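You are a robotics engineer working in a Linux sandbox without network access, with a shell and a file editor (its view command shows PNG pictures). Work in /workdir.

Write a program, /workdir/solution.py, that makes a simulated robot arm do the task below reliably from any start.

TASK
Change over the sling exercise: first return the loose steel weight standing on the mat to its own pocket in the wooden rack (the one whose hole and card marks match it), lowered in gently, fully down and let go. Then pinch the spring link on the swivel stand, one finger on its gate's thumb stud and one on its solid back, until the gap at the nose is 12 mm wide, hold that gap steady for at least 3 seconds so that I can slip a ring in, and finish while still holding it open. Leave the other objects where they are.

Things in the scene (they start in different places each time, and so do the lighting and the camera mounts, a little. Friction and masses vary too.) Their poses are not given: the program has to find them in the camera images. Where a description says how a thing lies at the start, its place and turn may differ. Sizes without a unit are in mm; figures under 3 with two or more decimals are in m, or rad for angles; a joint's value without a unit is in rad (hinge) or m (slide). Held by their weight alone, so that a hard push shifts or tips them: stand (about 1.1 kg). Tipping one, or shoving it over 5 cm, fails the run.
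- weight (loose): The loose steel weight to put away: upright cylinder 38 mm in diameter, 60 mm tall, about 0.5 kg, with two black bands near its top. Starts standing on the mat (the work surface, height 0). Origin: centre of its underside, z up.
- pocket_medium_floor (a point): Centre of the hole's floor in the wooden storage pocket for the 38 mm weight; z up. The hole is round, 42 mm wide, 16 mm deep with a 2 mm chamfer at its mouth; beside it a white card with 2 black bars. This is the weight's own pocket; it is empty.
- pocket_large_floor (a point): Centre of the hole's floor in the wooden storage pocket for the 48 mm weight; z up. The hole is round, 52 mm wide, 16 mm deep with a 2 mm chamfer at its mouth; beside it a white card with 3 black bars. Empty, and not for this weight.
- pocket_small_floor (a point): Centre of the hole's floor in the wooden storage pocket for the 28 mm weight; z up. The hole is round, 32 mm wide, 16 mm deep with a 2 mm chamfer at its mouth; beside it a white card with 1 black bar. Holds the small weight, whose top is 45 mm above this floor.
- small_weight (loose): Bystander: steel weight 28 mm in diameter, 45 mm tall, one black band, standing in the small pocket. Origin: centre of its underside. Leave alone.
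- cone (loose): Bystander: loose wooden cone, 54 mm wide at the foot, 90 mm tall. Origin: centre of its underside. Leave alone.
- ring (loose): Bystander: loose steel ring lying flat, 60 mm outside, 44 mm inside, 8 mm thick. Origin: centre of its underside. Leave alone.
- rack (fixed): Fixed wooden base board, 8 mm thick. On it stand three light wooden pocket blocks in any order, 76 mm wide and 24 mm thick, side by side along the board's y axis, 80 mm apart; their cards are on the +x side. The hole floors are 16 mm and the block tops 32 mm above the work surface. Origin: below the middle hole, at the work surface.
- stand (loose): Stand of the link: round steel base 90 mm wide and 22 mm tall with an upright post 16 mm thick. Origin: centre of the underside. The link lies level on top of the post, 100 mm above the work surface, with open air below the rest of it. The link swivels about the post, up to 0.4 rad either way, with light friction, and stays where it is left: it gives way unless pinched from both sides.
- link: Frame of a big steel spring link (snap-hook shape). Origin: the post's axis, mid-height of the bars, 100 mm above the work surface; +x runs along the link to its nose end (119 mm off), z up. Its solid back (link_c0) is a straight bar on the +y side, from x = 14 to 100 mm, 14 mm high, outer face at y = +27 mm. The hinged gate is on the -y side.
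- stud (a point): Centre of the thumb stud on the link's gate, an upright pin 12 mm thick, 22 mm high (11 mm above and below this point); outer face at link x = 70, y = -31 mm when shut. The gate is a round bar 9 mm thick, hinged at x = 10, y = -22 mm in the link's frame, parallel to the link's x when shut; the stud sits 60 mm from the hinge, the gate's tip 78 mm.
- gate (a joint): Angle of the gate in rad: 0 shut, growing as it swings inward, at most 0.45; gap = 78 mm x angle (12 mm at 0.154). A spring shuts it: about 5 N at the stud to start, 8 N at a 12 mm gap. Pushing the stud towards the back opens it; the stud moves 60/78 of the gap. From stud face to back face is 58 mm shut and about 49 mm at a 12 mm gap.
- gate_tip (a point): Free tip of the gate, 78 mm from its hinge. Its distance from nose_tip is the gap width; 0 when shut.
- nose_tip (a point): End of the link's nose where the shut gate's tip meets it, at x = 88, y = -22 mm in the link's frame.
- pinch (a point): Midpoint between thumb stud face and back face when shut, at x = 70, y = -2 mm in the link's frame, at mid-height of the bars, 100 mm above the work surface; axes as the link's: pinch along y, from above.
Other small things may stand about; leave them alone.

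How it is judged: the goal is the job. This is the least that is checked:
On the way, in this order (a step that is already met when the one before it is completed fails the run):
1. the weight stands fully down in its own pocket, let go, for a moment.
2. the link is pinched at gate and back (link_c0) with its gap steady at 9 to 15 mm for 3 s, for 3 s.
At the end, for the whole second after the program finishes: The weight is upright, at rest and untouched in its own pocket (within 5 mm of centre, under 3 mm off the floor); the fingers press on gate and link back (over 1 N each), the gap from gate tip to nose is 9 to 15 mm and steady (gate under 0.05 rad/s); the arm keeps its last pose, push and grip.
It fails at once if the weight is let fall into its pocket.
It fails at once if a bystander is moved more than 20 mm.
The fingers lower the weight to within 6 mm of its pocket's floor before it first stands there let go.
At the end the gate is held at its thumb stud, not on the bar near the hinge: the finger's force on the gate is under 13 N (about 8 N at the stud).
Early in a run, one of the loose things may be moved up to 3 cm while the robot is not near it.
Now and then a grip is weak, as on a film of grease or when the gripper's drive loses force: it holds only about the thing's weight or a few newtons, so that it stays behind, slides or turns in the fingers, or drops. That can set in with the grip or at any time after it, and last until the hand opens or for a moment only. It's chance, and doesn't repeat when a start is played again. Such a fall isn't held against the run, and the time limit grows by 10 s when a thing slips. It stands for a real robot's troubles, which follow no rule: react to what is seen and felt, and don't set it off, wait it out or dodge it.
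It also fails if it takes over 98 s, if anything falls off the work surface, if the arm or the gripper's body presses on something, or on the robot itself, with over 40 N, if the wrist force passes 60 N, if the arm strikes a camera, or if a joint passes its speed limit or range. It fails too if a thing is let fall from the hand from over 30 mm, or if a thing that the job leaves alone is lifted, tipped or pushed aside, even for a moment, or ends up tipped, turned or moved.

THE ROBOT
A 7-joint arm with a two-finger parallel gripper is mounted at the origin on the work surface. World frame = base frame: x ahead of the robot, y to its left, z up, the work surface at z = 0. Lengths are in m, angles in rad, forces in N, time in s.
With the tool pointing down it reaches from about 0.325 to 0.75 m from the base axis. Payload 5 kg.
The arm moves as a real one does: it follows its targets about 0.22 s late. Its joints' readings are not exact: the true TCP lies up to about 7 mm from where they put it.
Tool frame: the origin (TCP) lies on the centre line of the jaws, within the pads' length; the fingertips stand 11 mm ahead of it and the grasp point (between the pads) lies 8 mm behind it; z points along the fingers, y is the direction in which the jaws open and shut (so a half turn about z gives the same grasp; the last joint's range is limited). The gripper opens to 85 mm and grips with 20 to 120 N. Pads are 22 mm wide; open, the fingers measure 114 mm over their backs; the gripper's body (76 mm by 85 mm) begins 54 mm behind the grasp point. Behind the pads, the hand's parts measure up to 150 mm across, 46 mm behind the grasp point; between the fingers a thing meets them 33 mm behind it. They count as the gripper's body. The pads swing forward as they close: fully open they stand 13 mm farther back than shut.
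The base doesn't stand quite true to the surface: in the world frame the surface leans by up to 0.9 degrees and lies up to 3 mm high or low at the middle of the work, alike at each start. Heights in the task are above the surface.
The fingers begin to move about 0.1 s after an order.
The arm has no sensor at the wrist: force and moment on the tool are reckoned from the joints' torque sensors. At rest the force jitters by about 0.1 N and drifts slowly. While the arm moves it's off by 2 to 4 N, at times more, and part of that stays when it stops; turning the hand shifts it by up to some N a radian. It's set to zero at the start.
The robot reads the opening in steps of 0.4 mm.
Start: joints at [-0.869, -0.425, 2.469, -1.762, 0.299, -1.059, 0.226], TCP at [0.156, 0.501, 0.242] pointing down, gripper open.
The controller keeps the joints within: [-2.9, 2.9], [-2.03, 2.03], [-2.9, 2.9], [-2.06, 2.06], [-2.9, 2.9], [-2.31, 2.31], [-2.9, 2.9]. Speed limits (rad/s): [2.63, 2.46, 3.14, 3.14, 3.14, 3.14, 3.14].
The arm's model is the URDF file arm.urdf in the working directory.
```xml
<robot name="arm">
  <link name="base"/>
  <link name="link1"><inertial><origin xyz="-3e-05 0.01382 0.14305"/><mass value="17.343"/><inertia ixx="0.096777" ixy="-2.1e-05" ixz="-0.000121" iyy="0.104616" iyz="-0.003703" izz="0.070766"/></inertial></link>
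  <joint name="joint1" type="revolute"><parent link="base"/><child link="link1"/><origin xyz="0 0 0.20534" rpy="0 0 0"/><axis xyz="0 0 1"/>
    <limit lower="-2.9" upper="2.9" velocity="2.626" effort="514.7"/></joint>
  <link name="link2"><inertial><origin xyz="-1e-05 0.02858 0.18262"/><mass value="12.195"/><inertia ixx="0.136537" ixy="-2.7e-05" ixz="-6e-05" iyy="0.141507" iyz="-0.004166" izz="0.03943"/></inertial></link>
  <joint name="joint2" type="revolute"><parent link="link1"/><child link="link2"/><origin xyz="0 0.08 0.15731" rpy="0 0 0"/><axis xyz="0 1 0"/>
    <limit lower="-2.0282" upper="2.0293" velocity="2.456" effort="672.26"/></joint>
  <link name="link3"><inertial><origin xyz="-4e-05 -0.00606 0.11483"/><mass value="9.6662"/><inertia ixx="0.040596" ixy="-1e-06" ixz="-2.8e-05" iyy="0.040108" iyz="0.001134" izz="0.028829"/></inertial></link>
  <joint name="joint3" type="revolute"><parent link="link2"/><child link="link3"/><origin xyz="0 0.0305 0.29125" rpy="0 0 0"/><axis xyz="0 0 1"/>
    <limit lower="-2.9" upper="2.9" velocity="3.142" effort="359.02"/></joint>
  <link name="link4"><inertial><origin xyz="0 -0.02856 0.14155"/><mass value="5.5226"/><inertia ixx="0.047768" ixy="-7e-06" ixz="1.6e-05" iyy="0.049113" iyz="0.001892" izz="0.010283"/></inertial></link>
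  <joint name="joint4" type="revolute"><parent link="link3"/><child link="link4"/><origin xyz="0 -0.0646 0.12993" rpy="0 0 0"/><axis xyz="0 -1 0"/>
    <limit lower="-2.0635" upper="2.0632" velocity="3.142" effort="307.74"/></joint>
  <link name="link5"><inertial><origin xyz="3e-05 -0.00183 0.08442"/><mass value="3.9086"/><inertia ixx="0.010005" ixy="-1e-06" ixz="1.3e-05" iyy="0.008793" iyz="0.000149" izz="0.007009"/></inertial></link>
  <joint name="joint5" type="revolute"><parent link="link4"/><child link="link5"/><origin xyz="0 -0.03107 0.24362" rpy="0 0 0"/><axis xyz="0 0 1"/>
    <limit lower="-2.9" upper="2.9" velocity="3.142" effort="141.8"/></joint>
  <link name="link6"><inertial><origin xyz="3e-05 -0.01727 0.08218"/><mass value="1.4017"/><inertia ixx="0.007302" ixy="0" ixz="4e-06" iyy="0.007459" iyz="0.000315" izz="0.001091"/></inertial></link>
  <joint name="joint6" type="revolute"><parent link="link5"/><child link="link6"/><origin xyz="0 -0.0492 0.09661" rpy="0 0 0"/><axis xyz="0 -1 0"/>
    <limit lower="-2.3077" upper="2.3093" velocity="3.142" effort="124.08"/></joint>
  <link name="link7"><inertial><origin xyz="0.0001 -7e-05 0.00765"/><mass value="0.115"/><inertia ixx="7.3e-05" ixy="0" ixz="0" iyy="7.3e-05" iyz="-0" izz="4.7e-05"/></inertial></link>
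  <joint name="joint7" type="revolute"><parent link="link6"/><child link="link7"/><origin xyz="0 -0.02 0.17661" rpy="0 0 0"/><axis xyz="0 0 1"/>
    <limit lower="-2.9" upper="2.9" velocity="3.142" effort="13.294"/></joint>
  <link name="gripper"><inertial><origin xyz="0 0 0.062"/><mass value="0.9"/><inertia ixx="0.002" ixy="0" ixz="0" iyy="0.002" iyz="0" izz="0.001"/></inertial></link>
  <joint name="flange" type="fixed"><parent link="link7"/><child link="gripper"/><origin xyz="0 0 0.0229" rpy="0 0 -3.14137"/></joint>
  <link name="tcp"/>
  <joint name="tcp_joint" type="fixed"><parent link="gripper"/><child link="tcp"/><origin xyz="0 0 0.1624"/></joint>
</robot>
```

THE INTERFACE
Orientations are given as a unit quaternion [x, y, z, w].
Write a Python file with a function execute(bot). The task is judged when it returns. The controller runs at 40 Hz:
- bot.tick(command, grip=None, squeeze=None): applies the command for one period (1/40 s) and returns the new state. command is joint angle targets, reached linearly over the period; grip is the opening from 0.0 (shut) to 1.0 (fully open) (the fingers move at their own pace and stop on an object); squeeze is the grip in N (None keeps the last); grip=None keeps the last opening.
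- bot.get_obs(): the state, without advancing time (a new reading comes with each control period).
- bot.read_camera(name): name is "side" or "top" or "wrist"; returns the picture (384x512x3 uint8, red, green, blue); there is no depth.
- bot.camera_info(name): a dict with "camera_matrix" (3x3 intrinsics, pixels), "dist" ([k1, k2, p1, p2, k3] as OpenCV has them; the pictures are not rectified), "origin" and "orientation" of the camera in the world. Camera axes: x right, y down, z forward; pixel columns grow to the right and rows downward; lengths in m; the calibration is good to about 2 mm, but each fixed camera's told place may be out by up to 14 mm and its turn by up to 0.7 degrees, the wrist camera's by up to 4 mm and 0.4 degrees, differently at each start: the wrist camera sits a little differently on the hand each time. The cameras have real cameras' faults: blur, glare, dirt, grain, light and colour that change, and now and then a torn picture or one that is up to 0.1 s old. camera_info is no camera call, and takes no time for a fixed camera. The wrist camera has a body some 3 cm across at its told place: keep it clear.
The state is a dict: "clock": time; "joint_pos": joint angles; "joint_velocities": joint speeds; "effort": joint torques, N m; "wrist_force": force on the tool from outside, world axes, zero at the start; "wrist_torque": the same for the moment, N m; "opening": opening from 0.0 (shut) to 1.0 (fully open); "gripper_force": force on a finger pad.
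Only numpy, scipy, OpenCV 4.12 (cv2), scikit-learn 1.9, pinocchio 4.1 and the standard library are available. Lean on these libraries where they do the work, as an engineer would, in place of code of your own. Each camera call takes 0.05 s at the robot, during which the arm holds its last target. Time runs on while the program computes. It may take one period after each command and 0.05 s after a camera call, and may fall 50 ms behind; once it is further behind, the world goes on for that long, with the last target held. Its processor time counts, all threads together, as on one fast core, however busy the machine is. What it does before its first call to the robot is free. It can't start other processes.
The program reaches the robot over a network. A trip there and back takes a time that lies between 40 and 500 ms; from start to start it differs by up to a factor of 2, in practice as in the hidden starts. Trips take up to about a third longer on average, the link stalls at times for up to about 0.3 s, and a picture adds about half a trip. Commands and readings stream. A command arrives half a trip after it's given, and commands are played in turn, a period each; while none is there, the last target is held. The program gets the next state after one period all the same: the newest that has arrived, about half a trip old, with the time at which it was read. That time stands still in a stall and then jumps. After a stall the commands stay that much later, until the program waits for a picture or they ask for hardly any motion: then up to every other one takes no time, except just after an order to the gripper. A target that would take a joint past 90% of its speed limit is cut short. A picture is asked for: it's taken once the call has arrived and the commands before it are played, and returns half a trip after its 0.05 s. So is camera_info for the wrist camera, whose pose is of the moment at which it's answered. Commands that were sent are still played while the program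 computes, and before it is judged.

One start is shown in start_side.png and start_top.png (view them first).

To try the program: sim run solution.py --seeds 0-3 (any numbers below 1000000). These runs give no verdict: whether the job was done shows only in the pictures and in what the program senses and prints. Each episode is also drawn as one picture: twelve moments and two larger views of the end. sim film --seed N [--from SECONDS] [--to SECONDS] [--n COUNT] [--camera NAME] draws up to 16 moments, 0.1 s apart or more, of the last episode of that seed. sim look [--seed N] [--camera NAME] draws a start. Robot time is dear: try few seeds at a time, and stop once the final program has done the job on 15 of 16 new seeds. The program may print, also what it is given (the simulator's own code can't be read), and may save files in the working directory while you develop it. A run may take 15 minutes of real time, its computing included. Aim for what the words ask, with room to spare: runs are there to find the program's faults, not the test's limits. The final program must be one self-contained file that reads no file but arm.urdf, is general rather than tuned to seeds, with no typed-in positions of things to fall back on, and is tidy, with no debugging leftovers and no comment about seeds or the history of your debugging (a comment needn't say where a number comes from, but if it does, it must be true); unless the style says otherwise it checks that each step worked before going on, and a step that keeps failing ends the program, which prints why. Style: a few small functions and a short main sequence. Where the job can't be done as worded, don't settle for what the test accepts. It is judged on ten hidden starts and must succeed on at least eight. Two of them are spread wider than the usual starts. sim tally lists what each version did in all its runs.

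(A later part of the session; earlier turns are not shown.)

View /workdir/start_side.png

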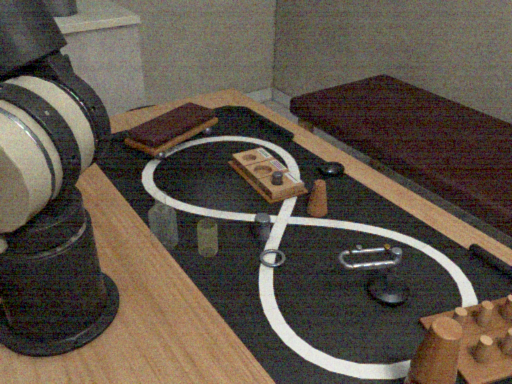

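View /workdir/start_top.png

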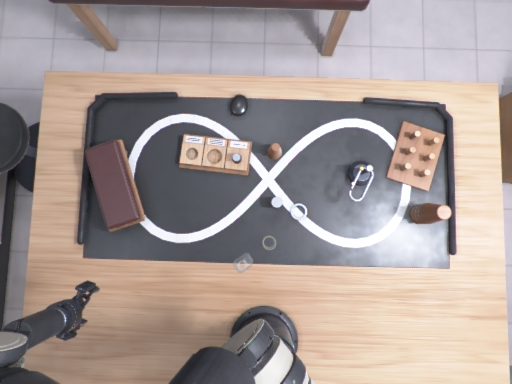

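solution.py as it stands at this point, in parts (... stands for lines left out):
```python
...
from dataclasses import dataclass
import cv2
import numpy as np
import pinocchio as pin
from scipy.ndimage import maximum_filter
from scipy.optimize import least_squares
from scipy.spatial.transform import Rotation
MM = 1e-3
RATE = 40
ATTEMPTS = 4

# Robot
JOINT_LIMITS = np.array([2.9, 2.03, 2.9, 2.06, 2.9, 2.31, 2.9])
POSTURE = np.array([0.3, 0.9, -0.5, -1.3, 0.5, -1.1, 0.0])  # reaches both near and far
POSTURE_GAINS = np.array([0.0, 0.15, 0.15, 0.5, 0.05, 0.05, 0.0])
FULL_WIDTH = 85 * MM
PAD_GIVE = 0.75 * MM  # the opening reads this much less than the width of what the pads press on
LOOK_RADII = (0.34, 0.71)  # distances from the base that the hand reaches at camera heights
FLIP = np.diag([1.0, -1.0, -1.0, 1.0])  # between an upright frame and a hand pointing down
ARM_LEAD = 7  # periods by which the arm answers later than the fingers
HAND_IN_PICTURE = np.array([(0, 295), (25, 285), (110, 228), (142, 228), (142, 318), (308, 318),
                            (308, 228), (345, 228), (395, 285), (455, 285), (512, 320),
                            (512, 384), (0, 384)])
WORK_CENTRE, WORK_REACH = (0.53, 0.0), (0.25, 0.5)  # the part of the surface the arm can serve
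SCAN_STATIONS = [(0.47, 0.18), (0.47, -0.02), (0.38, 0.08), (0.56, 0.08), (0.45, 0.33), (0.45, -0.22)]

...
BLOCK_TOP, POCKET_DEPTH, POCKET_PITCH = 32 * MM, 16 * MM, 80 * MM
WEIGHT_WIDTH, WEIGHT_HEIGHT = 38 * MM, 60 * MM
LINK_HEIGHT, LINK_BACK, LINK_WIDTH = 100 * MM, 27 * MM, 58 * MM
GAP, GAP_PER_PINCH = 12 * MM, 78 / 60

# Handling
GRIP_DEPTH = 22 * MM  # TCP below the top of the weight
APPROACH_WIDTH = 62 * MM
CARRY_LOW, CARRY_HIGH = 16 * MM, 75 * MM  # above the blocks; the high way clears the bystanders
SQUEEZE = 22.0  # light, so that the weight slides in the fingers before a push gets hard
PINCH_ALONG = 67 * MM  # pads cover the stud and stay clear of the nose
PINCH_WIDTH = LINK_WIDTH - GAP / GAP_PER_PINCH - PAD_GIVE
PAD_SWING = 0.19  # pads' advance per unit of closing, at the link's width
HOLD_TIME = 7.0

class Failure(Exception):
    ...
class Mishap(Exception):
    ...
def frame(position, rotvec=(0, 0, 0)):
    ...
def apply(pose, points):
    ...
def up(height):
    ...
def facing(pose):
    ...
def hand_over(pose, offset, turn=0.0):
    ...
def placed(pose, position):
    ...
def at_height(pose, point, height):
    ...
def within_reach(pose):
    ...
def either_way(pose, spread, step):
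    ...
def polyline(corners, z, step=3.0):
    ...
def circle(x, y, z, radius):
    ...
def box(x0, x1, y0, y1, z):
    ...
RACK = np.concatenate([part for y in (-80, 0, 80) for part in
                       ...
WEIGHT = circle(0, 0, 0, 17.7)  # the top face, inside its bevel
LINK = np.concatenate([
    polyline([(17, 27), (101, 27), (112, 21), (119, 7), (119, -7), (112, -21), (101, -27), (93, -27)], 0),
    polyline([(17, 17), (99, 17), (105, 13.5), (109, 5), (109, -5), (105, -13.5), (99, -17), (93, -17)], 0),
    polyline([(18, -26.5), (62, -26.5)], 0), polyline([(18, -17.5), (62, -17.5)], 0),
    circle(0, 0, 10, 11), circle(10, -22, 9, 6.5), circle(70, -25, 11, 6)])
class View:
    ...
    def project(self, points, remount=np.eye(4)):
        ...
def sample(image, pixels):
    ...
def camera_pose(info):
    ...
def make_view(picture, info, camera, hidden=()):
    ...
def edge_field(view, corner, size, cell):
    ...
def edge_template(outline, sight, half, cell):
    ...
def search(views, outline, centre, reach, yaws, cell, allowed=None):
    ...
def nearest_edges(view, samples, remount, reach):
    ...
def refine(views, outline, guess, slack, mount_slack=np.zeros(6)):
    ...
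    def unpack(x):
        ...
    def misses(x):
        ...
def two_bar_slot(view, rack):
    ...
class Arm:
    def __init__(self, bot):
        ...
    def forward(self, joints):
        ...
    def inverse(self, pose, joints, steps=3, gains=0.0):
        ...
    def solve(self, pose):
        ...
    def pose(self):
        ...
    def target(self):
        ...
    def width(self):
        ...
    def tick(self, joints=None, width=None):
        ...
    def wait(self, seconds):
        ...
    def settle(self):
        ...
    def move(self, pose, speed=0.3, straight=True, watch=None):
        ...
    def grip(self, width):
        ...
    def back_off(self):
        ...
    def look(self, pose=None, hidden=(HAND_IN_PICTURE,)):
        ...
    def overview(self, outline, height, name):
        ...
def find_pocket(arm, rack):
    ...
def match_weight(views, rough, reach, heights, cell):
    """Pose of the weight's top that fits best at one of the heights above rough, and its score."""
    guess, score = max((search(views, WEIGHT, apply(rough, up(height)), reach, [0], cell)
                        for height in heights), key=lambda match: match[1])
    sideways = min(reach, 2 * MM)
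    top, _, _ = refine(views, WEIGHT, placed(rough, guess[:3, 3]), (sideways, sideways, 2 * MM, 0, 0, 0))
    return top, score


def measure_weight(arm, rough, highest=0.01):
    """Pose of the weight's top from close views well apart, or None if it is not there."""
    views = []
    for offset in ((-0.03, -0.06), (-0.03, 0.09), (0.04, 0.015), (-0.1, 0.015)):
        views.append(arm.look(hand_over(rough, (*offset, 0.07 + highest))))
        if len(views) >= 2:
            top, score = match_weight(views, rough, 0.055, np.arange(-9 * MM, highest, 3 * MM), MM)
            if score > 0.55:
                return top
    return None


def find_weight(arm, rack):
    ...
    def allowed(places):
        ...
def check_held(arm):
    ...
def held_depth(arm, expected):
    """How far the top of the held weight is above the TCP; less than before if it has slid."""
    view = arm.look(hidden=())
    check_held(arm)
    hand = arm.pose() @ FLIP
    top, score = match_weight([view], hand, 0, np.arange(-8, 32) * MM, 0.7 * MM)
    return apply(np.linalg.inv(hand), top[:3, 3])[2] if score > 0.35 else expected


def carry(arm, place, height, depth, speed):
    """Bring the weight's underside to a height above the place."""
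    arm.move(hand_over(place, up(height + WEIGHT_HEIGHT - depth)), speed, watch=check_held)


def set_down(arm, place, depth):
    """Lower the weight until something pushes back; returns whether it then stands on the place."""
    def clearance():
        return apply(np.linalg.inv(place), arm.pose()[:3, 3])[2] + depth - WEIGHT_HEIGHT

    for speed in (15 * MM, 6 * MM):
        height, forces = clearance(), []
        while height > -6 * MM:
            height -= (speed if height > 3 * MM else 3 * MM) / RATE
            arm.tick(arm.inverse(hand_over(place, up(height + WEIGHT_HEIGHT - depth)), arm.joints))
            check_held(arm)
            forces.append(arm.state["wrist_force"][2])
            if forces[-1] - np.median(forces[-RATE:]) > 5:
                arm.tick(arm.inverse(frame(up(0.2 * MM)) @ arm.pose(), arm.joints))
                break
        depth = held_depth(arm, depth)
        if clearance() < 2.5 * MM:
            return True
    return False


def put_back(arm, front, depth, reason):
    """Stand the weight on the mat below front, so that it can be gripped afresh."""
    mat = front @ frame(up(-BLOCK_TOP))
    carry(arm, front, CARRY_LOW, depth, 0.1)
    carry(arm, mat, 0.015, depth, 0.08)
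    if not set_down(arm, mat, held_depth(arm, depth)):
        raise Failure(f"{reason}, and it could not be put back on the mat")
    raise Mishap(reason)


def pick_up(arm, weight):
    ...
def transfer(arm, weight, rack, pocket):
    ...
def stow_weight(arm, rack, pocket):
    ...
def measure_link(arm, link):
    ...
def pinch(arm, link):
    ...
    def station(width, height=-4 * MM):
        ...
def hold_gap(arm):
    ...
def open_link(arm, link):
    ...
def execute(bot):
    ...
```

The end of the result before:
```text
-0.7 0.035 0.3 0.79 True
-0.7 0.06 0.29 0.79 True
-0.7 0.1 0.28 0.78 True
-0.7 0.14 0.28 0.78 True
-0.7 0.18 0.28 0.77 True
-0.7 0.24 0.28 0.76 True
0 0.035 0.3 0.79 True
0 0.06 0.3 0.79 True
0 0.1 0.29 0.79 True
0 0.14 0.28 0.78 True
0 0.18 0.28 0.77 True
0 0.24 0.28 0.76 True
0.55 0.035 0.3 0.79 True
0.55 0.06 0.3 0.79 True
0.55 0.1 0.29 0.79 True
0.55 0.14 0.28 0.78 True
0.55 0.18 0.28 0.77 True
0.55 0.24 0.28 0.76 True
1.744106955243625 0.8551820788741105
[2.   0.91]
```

```bash
cd /workdir; sed -i 's/LOOK_RADII = (0.34, 0.71)/LOOK_RADII = (0.32, 0.74)/' solution.py
cat > dev/inj.py <<'E'
_carry=carry; _N=dict(c=0,h=0,left=None,n=0,w=0,back=0)
_tk0=Arm.tick
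def _tk2(self,joints=None,width=None):
    if _N['left'] is not None:
        _N['left']-=1
        if -_N['n']<_N['left']<=0: width=_N['w']
        if _N['left']==-_N['n']: width=_N['back']; _N['left']=None; print('INJECTED',_clk())
    _tk0(self,joints,width)
Arm.tick=_tk2
def carry(arm,place,*a):
    _N['c']+=1
    if _N['c']==CARRY_NO: _N.update(left=DELAY,n=TICKS,w=WIDTH,back=.028)
    _carry(arm,place,*a)
_hg2=hold_gap
def hold_gap(a):
    _N['h']+=1
    if LINKF and _N['h']==1: _N.update(left=120,n=12,w=.057,back=PINCH_WIDTH)
    _hg2(a)
_tr=transfer; _C=[0]
def transfer(arm,w,r,p):
    _C[0]+=1
    _tr(arm,w,r,p@frame((OFF,0,0)) if _C[0]==1 else p)
E
mk(){ (cat dev/inj.py; echo "CARRY_NO,DELAY,TICKS,WIDTH,LINKF,OFF=$2") > dev/i_$1.py; cat solution.py dev/hook.py dev/i_$1.py > dev/d_$1.py; sim run dev/d_$1.py --seeds $3 > dev/i_$1.log 2>&1; }
mk A 2,25,8,.042,1,0 12; mk B 2,8,2,.0385,0,0 13; mk C 3,38,8,.042,0,0 14; mk E 0,0,0,0,0,.007 15
cat dev/i_[ABCE].log | grep -v 'search rack\|fit rack\|search link'
```

```text
seed 12: ran (83.45 s, 1.83 s of it while the program computed)
  peaks (forces smoothed over 0.04 s; joint_speed as a share of its limit): {'wrist_N': 19.77, 'joint_speed': 0.58}
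  printed:
    data/r6114434627.pkl
    15.3 search weight n2 [0.4434 0.2273 0.0607] 0.47 cpu 0.11
    19.3 weight n2 [-174.2 -126.    28.5] score 0.85 cpu 0.09
    22.8 HAND [-0.   0.  15.5] score 0.39 cpu 0.07
    INJECTED 24.55
    Trying again: the weight is not in the fingers
    30.8 weight n2 [-174.3  -62.6   27.9] score 0.85 cpu 0.17
    34.4 HAND [ 0.  -0.  22.9] score 0.46 cpu 0.06
    36.9 HAND [-0.  -0.  22.9] score 0.69 cpu 0.07
    39.2 HAND [ 0.   0.  23.1] score 0.45 cpu 0.07
    42.9 HAND [ 0.   0.  23.3] score 0.46 cpu 0.07
      setdown err -0.3 Fmax [4.2 2.6 9.8] end [-4.2  2.3  9.8] True
    48.7 weight n2 [ 0.1  0.9 42.7] score 0.78 cpu 0.17
    54.2 fit link n2 [ 0.6185 -0.255   0.1027] [ 0.     -0.      2.8875] share 0.77 cpu 0.04 
      pinch F [-3.3 -0.5 -0.1] [ 0.1  2.9 10.9]
    Trying again: the pinch is 49.5 mm wide at 6.0 N
    INJECTED 63.275
    68.8 fit link n2 [ 0.6175 -0.2582  0.1024] [ 0.     -0.      2.9125] share 0.79 cpu 0.03 
      pinch F [-3.1 -0.7  0. ] [ 0.3  3.4 12.5]
    Holding the link open, 12.0 mm by the fingers' reading, with 7.3 N
    end 82.025
seed 12 drawn, picture: /workdir/pics/film_26_12.png
1 run
seed 13: ran (72.09 s, 1.87 s of it while the program computed)
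  peaks (forces smoothed over 0.04 s; joint_speed as a share of its limit): {'wrist_N': 17.36, 'joint_speed': 0.59}
  printed:
    data/r6209025802.pkl
    15.2 search weight n2 [0.4628 0.0508 0.0623] 0.70 cpu 0.09
    19.2 weight n2 [-128.1 -166.6   26.9] score 0.82 cpu 0.07
    22.9 HAND [ 0.  -0.  24.8] score 0.60 cpu 0.07
    INJECTED 24.7333
    27.1 HAND [0.  0.  4.3] score 0.60 cpu 0.06
    29.3 HAND [ 0.  -0.   3.7] score 0.66 cpu 0.06
    31.3 HAND [0. 0. 4.] score 0.66 cpu 0.06
      setdown err 1.2 Fmax [ 2.   3.1 14.1] end [-2.   3.1 14.1] True
    Trying again: the weight slid in the fingers
    36.7 weight n2 [-128.     0.7   27.1] score 0.90 cpu 0.17
    40.2 HAND [ 0.   0.  24.7] score 0.68 cpu 0.06
    41.8 HAND [-0.  -0.  24.6] score 0.65 cpu 0.06
    43.7 HAND [ 0.  0. 24.] score 0.59 cpu 0.05
    47.2 HAND [ 0.   0.  24.3] score 0.62 cpu 0.06
      setdown err 0.4 Fmax [ 2.9  2.1 13.7] end [ 0.7 -1.6 13.7] True
    52.6 weight n2 [-0.2  0.7 41.7] score 0.79 cpu 0.13
    57.6 fit link n2 [ 0.5264 -0.3202  0.1003] [ 0.    -0.     2.586] share 0.77 cpu 0.04 
      pinch F [-2.1 -0.1 -0.1] [ 0.7  3.3 15.4]
    Holding the link open, 12.0 mm by the fingers' reading, with 7.6 N
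    end 70.6833
seed 13 drawn, picture: /workdir/pics/film_27_13.png
1 run
seed 14: ran (72.21 s, 1.72 s of it while the program computed)
  peaks (forces smoothed over 0.04 s; joint_speed as a share of its limit): {'wrist_N': 22.46, 'joint_speed': 0.56}
  printed:
    data/r6295459948.pkl
    15.7 search weight n2 [0.4253 0.0878 0.0579] 0.73 cpu 0.10
    19.9 weight n2 [-237.4 -212.2   30.2] score 0.76 cpu 0.08
    23.6 HAND [ 0.   0.  24.3] score 0.66 cpu 0.07
    27.2 HAND [ 0.  -0.  23.9] score 0.59 cpu 0.05
    INJECTED 28.3167
    Trying again: the weight is not in the fingers
    34.8 weight n2 [-126.6   -0.2   27.6] score 0.86 cpu 0.15
    38.4 HAND [ 0.   0.  24.1] score 0.63 cpu 0.07
    40.1 HAND [-0. -0. 24.] score 0.60 cpu 0.07
    42.1 HAND [ 0.  0. 24.] score 0.54 cpu 0.06
    45.5 HAND [ 0.   0.  24.1] score 0.51 cpu 0.05
      setdown err 0.7 Fmax [ 1.7  3.4 12.8] end [-1.7  3.4 12.8] True
    51.4 weight n2 [-0.1  0.8 41.5] score 0.78 cpu 0.15
    56.7 fit link n2 [ 0.5436 -0.1852  0.0974] [ 0.     -0.      2.9161] share 0.82 cpu 0.04 
      pinch F [-3.5 -0.5 -0.1] [ 0.5  2.9 15.6]
    Holding the link open, 12.0 mm by the fingers' reading, with 8.2 N
    end 70.7917
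seed 14 drawn, picture: /workdir/pics/film_28_14.png
1 run
seed 15: ran (73.5 s, 1.72 s of it while the program computed)
  peaks (forces smoothed over 0.04 s; joint_speed as a share of its limit): {'wrist_N': 24.48, 'joint_speed': 0.59}
  printed:
    data/r6376025644.pkl
    16.6 search weight n2 [0.3879 0.1842 0.0629] 0.75 cpu 0.10
    20.9 weight n2 [-152.7  -23.4   26.9] score 0.79 cpu 0.08
    24.4 HAND [ 0.   0.  24.5] score 0.68 cpu 0.06
    26.7 HAND [ 0.   0.  18.3] score 0.63 cpu 0.06
    28.7 HAND [ 0.   0.  18.4] score 0.62 cpu 0.07
    30.8 HAND [ 0.  -0.  18.6] score 0.63 cpu 0.06
      setdown err 1.3 Fmax [ 0.8  4.4 17.8] end [-0.7  4.4 17.8] True
    Trying again: the weight slid in the fingers
    36.8 weight n2 [-145.1    1.1   27.5] score 0.67 cpu 0.15
    40.4 HAND [-0.   0.  24.2] score 0.61 cpu 0.06
    42.2 HAND [ 0.   0.  23.9] score 0.63 cpu 0.06
    44.6 HAND [ 0.   0.  23.9] score 0.54 cpu 0.05
    48.0 HAND [ 0.   0.  24.2] score 0.59 cpu 0.05
      setdown err 0.9 Fmax [ 3.   1.5 16.2] end [-2.8  0.9 16.2] True
    53.6 weight n2 [-0.6  0.8 41.1] score 0.82 cpu 0.16
    58.9 fit link n2 [ 0.493  -0.2407  0.1009] [ 0.      0.     -2.9685] share 0.77 cpu 0.03 
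      pinch F [-1.9  0.  -1.6] [1.  4.1 4. ]
    Holding the link open, 12.0 mm by the fingers' reading, with 8.3 N
    end 72.0833
seed 15 drawn, picture: /workdir/pics/film_29_15.png
1 run
```

```bash
cd /workdir; cat > dev/t5.py <<'E'
import sys,pickle,re,glob;sys.path.insert(0,'.')
from solution import *
m=pin.buildModelFromUrdf('arm.urdf');d=m.createData()
BANDS=np.concatenate([c[c[:,0,0]>.012] for c in (circle(0,0,z,19.2) for z in (-5,-8.3,-12.3,-15.7))])
ims=[];R=[]
for f in sorted(glob.glob('data/r*.pkl')):
    L=pickle.load(open(f,'rb'));out=[]
    for p,i,c,t,o in L['views']:
        if abs(o['opening']*85-38)<3:
            pin.framesForwardKinematics(m,d,o['joint_pos']);hand=d.oMf[m.getFrameId('tcp')].homogeneous@FLIP;v=make_view(p,i,c)
            r=[]
            for reach,cell in ((0,.0007),(0,.001),(.001,.001)):
                S=[(search([v],WEIGHT,apply(hand,up(h)),reach,[0],cell)[1],h) for h in np.arange(-8,32,1)*MM];s,h=max(S)
                r+=[h*1e3,s,max(a for a,b in S if abs(b-h)>.0045)]
            R.append(r)
            if r[1]<.5:
                print(f,t,np.round(r,2)); im=cv2.undistort(p,v.matrix,i['dist'])[...,::-1].copy()
                for q in v.project(apply(hand@frame(up(.0235)),WEIGHT[::2,0])): cv2.circle(im,tuple(np.round(q).astype(int)),0,(0,0,255),-1)
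                ims.append(cv2.resize(im[190:350,150:300],None,fx=2.5,fy=2.5))
R=np.array(R);print(len(R),R.min(0).round(2),R.mean(0).round(2),R.max(0).round(2),(R[:,1::3]-R[:,2::3]).min(0))
while len(ims)%4: ims.append(ims[0]*0)
cv2.imwrite('m0.png',np.vstack([np.hstack(ims[k:k+4]) for k in range(0,len(ims),4)]))
E
python3 dev/t5.py
```

View /workdir/m0.png

```text
data/r5624824707.pkl 29.55 [24.    0.48  0.3  24.    0.47  0.3  25.    0.5   0.32]
data/r5624824707.pkl 33.0 [24.    0.48  0.32 24.    0.46  0.31 25.    0.49  0.33]
data/r5887094248.pkl 23.4167 [24.    0.49  0.19 25.    0.53  0.23 24.    0.59  0.35]
data/r5887094248.pkl 25.5917 [24.    0.47  0.22 24.    0.51  0.29 25.    0.61  0.38]
data/r6114434627.pkl 22.6917 [15.    0.39  0.38 17.    0.47  0.39 21.    0.48  0.47]
data/r6114434627.pkl 34.3333 [22.    0.46  0.4  21.    0.45  0.44 24.    0.53  0.46]
data/r6114434627.pkl 39.1417 [23.    0.45  0.43 23.    0.47  0.46 24.    0.55  0.49]
data/r6114434627.pkl 42.875 [23.    0.46  0.39 23.    0.48  0.4  25.    0.57  0.44]
80 [4.   0.39 0.19 4.   0.45 0.23 5.   0.48 0.32] [22.38  0.65  0.39 22.39  0.65  0.42 23.28  0.68  0.49] [26.    0.84  0.62 26.    0.86  0.66 27.    0.87  0.68] [0.01566637 0.01046425 0.01263374]
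```

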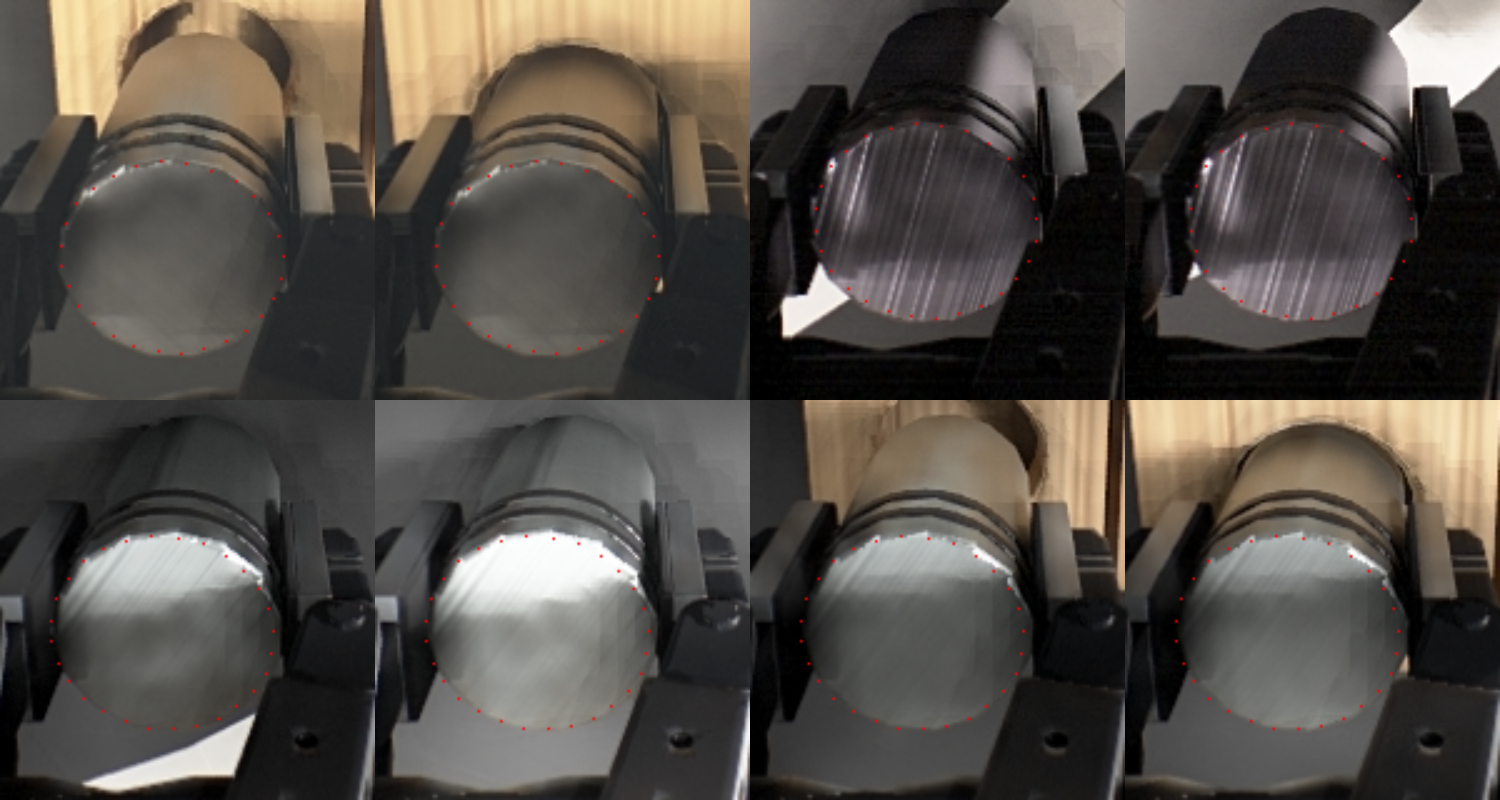

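```bash
cd /workdir; cat > dev/t6.py <<'E'
import sys,pickle,re,glob;sys.path.insert(0,'.')
from solution import *
np.set_printoptions(precision=2,suppress=True,linewidth=170)
m=pin.buildModelFromUrdf('arm.urdf');d=m.createData()
V=[]
for f in sorted(glob.glob('data/r*.pkl')):
    for p,i,c,t,o in pickle.load(open(f,'rb'))['views']:
        if abs(o['opening']*85-38)<3:
            pin.framesForwardKinematics(m,d,o['joint_pos']);V.append((make_view(p,i,c),d.oMf[m.getFrameId('tcp')].homogeneous@FLIP))
zs=np.arange(0,-22,-1.);P=[]
for v,hand in V:
    top,s=match_weight([v],hand,0,np.arange(-8,32)*MM,.0007)
    if s>.6: 
        q=sample(v.image,v.project(apply(top,np.array([[(.019*np.cos(a),.019*np.sin(a),z/1000) for a in np.linspace(-.4,.4,15)] for z in zs])))).mean(axis=(1,2));P.append(q/q[-1])
print(np.c_[zs,np.median(P,0)].T)
for Z in ((),(-5.5,-9,-13,-16.5),(-6,-9.3,-13.3,-16.6),(-7,-10,-14.3,-17.5)):
  O=np.concatenate([WEIGHT]+[c[c[:,0,0]>.014] for c in (circle(0,0,z,19) for z in Z)])
  for reach in (0,(0,.0007)):
    R=[]
    for v,hand in V:
        S=[(search([v],O,apply(hand,up(h)+O[:,0].mean(0)*(1,1,0)),reach,[0],.0007)[1],h) for h in np.arange(-8,32,1)*MM];s,h=max(S)
        z=(np.linalg.inv(hand)@refine([v],O,hand@frame(up(h)),(0,.001,.002,0,0,0))[0])[2,3]
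        R.append([z*1e3,s,s-max(a for a,b in S if abs(b-h)>.0045)])
    R=np.array(R);print(Z,reach,R.min(0),np.percentile(R,10,axis=0),np.median(R,0),np.sort(R[:,0])[:12])
E
python3 dev/t6.py
```

```text
[[  0.    -1.    -2.    -3.    -4.    -5.    -6.    -7.    -8.    -9.   -10.   -11.   -12.   -13.   -14.   -15.   -16.   -17.   -18.   -19.   -20.   -21.  ]
 [  1.02   1.     0.98   0.94   0.86   0.66   0.59   0.67   0.84   0.95   0.93   0.76   0.65   0.57   0.66   0.85   0.99   1.01   1.01   1.     1.     1.  ]]
() 0 [3.76 0.39 0.02] [18.62  0.5   0.12] [24.15  0.65  0.26] [ 3.76  4.04  4.28 12.55 12.7  15.56 18.27 18.5  18.63 23.29 23.31 23.34]
() (0, 0.0007) [3.76 0.45 0.05] [21.95  0.56  0.15] [24.14  0.67  0.28] [ 3.76  4.04  4.28 12.55 12.7  18.27 18.5  18.63 22.32 23.29 23.3  23.34]
(-5.5, -9, -13, -16.5) 0 [-8.75  0.23  0.  ] [18.9   0.32  0.03] [24.47  0.43  0.1 ] [-8.75  4.33  4.72 12.46 13.1  13.25 18.76 18.8  18.91 22.95 22.98 23.21]
(-5.5, -9, -13, -16.5) (0, 0.0007) [-10.07   0.26   0.  ] [18.91  0.35  0.06] [24.41  0.47  0.12] [-10.07   4.33   4.65   4.87  13.1   13.25  18.76  18.8   18.92  22.63  22.95  22.98]
(-6, -9.3, -13.3, -16.6) 0 [-10.21   0.23   0.  ] [19.06  0.32  0.02] [24.1   0.42  0.09] [-10.21   4.21   4.29   4.35   4.64  13.22  13.53  18.89  19.08  19.16  22.69  22.81]
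(-6, -9.3, -13.3, -16.6) (0, 0.0007) [-10.21   0.25   0.  ] [19.15  0.35  0.05] [24.05  0.46  0.12] [-10.21   4.29   4.35   4.64  13.22  13.53  18.86  19.08  19.16  22.69  22.7   22.81]
(-7, -10, -14.3, -17.5) 0 [-7.98  0.2   0.  ] [18.68  0.3   0.03] [23.92  0.42  0.09] [-7.98  3.73  4.    4.52 12.42 12.57 12.85 18.38 18.72 19.79 22.78 22.82]
(-7, -10, -14.3, -17.5) (0, 0.0007) [-9.66  0.26  0.01] [19.67  0.34  0.06] [23.91  0.46  0.12] [-9.66  3.73  4.    4.12 12.42 12.57 18.   18.72 19.77 22.78 22.96 22.96]
```

```bash
cd /workdir; python3 - <<'E'
s=open('solution.py').read()
s=s.replace('''    sideways = min(reach, 2 * MM)
    top, _, _ = refine(views, WEIGHT, placed(rough, guess[:3, 3]), (sideways, sideways, 2 * MM, 0, 0, 0))
''','''    slack = np.r_[np.minimum(reach, 2 * MM), 2 * MM, 0, 0, 0]
    top, _, _ = refine(views, WEIGHT, placed(rough, guess[:3, 3]), slack)
''')
s=s.replace("match_weight(views, rough, 0.055, np","match_weight(views, rough, (0.055, 0.055), np")
a=s.index("    top, score = match_weight([view], hand");b=s.index("def carry(")
s=s[:a]+'''    (stayed, score), (slid, slid_score) = (
        match_weight([view], hand, (0, 1.4 * MM), heights, 0.7 * MM)
        for heights in (expected + np.arange(-3, 4) * MM, np.arange(-8, 36) * MM))
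    top = slid if slid_score > max(score + 0.08, 0.4) else stayed
    return apply(np.linalg.inv(hand), top[:3, 3])[2]


'''+s[b:]
a=s.index("def set_down(");b=s.index("def put_back(")
s=s[:a]+'''def clearance(arm, place, depth):
    """Height of the held weight's underside above the place."""
    return apply(np.linalg.inv(place), arm.pose()[:3, 3])[2] + depth - WEIGHT_HEIGHT


def lower(arm, place, depth, speed):
    """Lower the weight, creeping the last of the way; returns whether something pushed back."""
    height, forces = clearance(arm, place, depth), []
    while height > min(depth - DEEPEST_GRIP, -5 * MM):
        height -= (speed if height > 3 * MM else 3 * MM) / RATE
        arm.tick(arm.inverse(hand_over(place, up(height + WEIGHT_HEIGHT - depth)), arm.joints))
        check_held(arm)
        forces.append(arm.state["wrist_force"][2])
        if forces[-1] - np.median(forces[-RATE:]) > 5:
            arm.tick(arm.inverse(frame(up(0.2 * MM)) @ arm.pose(), arm.joints))
            return True
    return False


def set_down(arm, place, depth):
    """Returns whether the weight is both felt and seen to stand on the place."""
    for speed in (15 * MM, 6 * MM):
        touched = lower(arm, place, depth, speed)
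        depth = held_depth(arm, depth)
        if touched and clearance(arm, place, depth) < 3 * MM:
            return True
    return False


'''+s[b:]
s=s.replace("APPROACH_WIDTH = 62 * MM\n","DEEPEST_GRIP = 31 * MM  # any deeper and the fingertips would meet the pocket's block\nAPPROACH_WIDTH = 62 * MM\n")
s=s.replace("ARM_LEAD = 7  # periods by which the arm answers later than the fingers","ARM_LEAD = 14  # periods by which the arm trails the fingers in slow motion")
open('solution.py','w').write(s)
i=open('dev/inj.py').read()
i=i.replace("_tr(arm,w,r,p@frame((OFF,0,0)) if _C[0]==1 else p)","_tr(arm,w,r,p@frame((OFF,0,0)) if _C[0]==1 else p)")
open('dev/inj.py','w').write(i)
E
mk(){ (cat dev/inj.py; echo "CARRY_NO,DELAY,TICKS,WIDTH,LINKF,OFF=$2") > dev/i_$1.py; cat solution.py dev/hook.py dev/i_$1.py > dev/d_$1.py; sim run dev/d_$1.py --seeds $3 > dev/i_$1.log 2>&1; }
mk C 3,60,8,.042,0,0 16;  mk E 0,0,0,0,0,.007 17
cat dev/i_[CE].log | grep -v 'search rack\|fit rack\|search link'
```

```text
seed 16: ran (69.43 s, 1.77 s of it while the program computed)
  peaks (forces smoothed over 0.04 s; joint_speed as a share of its limit): {'wrist_N': 43.14, 'joint_speed': 0.59}
  printed:
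    data/r6585691463.pkl
    15.3 search weight n2 [0.4673 0.1466 0.0605] 0.72 cpu 0.10
    19.4 weight n2 [-136.8 -171.    27.6] score 0.74 cpu 0.08
    22.8 HAND [ 0.  -0.8 24.9] score 0.63 cpu 0.03
    22.8 HAND [ 0.  -0.8 24.9] score 0.63 cpu 0.08
    26.0 HAND [ 0.  -0.8 24.6] score 0.82 cpu 0.03
    26.0 HAND [ 0.  -0.8 24.6] score 0.82 cpu 0.08
    28.0 HAND [ 0.  -2.5 28.5] score 0.24 cpu 0.02
    28.0 HAND [ 0.1 -1.  -1.8] score 0.62 cpu 0.07
    INJECTED 28.0083
    Trying again: the weight is not in the fingers
    35.3 weight n2 [-0.7  0.6 43.2] score 0.60 cpu 0.16
    38.8 HAND [ 0.  -0.8 23. ] score 0.66 cpu 0.03
    38.8 HAND [ 0.  -0.8 23. ] score 0.66 cpu 0.08
    40.5 HAND [ 0.1 -0.8 15.9] score 0.24 cpu 0.03
    40.5 HAND [ 0.  -0.8 15.8] score 0.72 cpu 0.11
    43.4 HAND [ 0.  -0.9 16.2] score 0.73 cpu 0.03
    43.6 HAND [ 0.  -0.9 16.1] score 0.73 cpu 0.12
      setdown err 0.3 Fmax [ 4.1  2.  10.5] end [-4.1 -1.7 10.5] True
    49.3 weight n2 [ 0.1  1.1 43.4] score 0.67 cpu 0.16
    54.8 fit link n2 [ 0.5548 -0.2266  0.1008] [ 0.      0.     -2.8992] share 0.70 cpu 0.03 
      pinch F [-2.1 -2.2 -7. ] [1.7 2.  0.7]
    Holding the link open, 12.0 mm by the fingers' reading, with 9.2 N
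    end 68.0167
seed 16 drawn, picture: /workdir/pics/film_30_16.png
1 run
seed 17: ran (79.94 s, 2.32 s of it while the program computed)
  peaks (forces smoothed over 0.04 s; joint_speed as a share of its limit): {'wrist_N': 55.38, 'joint_speed': 0.6}
  printed:
    data/r6668160834.pkl
    15.3 search weight n2 [0.4042 0.15   0.064 ] 0.50 cpu 0.09
    19.5 weight n2 [-194.6   86.    26.6] score 0.72 cpu 0.08
    22.9 HAND [-0.   0.4 24.6] score 0.65 cpu 0.04
    23.0 HAND [-0.   0.4 24.6] score 0.65 cpu 0.10
    25.9 HAND [-0.   0.3 24.5] score 0.59 cpu 0.04
    25.9 HAND [-0.   0.2 24.6] score 0.60 cpu 0.09
    28.4 HAND [-0.   0.2 25. ] score 0.52 cpu 0.03
    28.4 HAND [-0.   0.2 25. ] score 0.53 cpu 0.09
    30.5 HAND [ 0.  -0.1 28.4] score 0.60 cpu 0.03
    30.6 HAND [ 0.  -0.2 28.5] score 0.60 cpu 0.09
    31.3 HAND [-0.  -0.3 29.1] score 0.57 cpu 0.02
    31.4 HAND [ 0.  -0.3 29.2] score 0.58 cpu 0.07
      setdown err 13.0 Fmax [11.7  5.6 55.8] end [-8.4  2.2 46.7] False
    31.6 HAND [-0.  -0.3 28.9] score 0.57 cpu 0.02
    31.7 HAND [ 0.  -0.3 29. ] score 0.58 cpu 0.07
    35.9 HAND [-0.  -0.2 28.5] score 0.57 cpu 0.03
    36.0 HAND [-0.  -0.1 28.5] score 0.57 cpu 0.10
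    37.5 HAND [-0.  -0.2 28.6] score 0.57 cpu 0.03
    37.6 HAND [-0.  -0.2 28.6] score 0.59 cpu 0.10
      setdown err 2.6 Fmax [ 1.7  4.  13.8] end [-0.2  4.  13.8] True
    Trying again: the weight did not go into its pocket
    43.4 weight n2 [-188.     0.2   27.1] score 0.89 cpu 0.18
    46.8 HAND [-0.   0.1 24.8] score 0.55 cpu 0.03
    46.9 HAND [-0.   0.1 24.8] score 0.55 cpu 0.10
    48.7 HAND [-0.   0.2 24.7] score 0.60 cpu 0.04
    48.8 HAND [-0.   0.2 24.6] score 0.60 cpu 0.13
    51.0 HAND [ 0.  -0.1 25.3] score 0.56 cpu 0.03
    51.2 HAND [ 0.  -0.1 25.3] score 0.57 cpu 0.10
    54.6 HAND [-0.  -0.1 25.1] score 0.61 cpu 0.03
    54.7 HAND [-0.  -0.1 25.1] score 0.60 cpu 0.11
      setdown err 0.6 Fmax [ 2.4  2.5 11.6] end [-1.   2.5 11.6] True
    60.4 weight n2 [-0.3  0.1 41.4] score 0.77 cpu 0.18
    65.2 fit link n2 [ 0.5751 -0.3114  0.1033] [ 0.      0.     -3.0589] share 0.69 cpu 0.03 
      pinch F [-2.6 -2.5 -3.4] [0.6 2.9 3.8]
    Holding the link open, 12.0 mm by the fingers' reading, with 9.2 N
    end 78.5083
seed 17 drawn, picture: /workdir/pics/film_31_17.png
1 run
```

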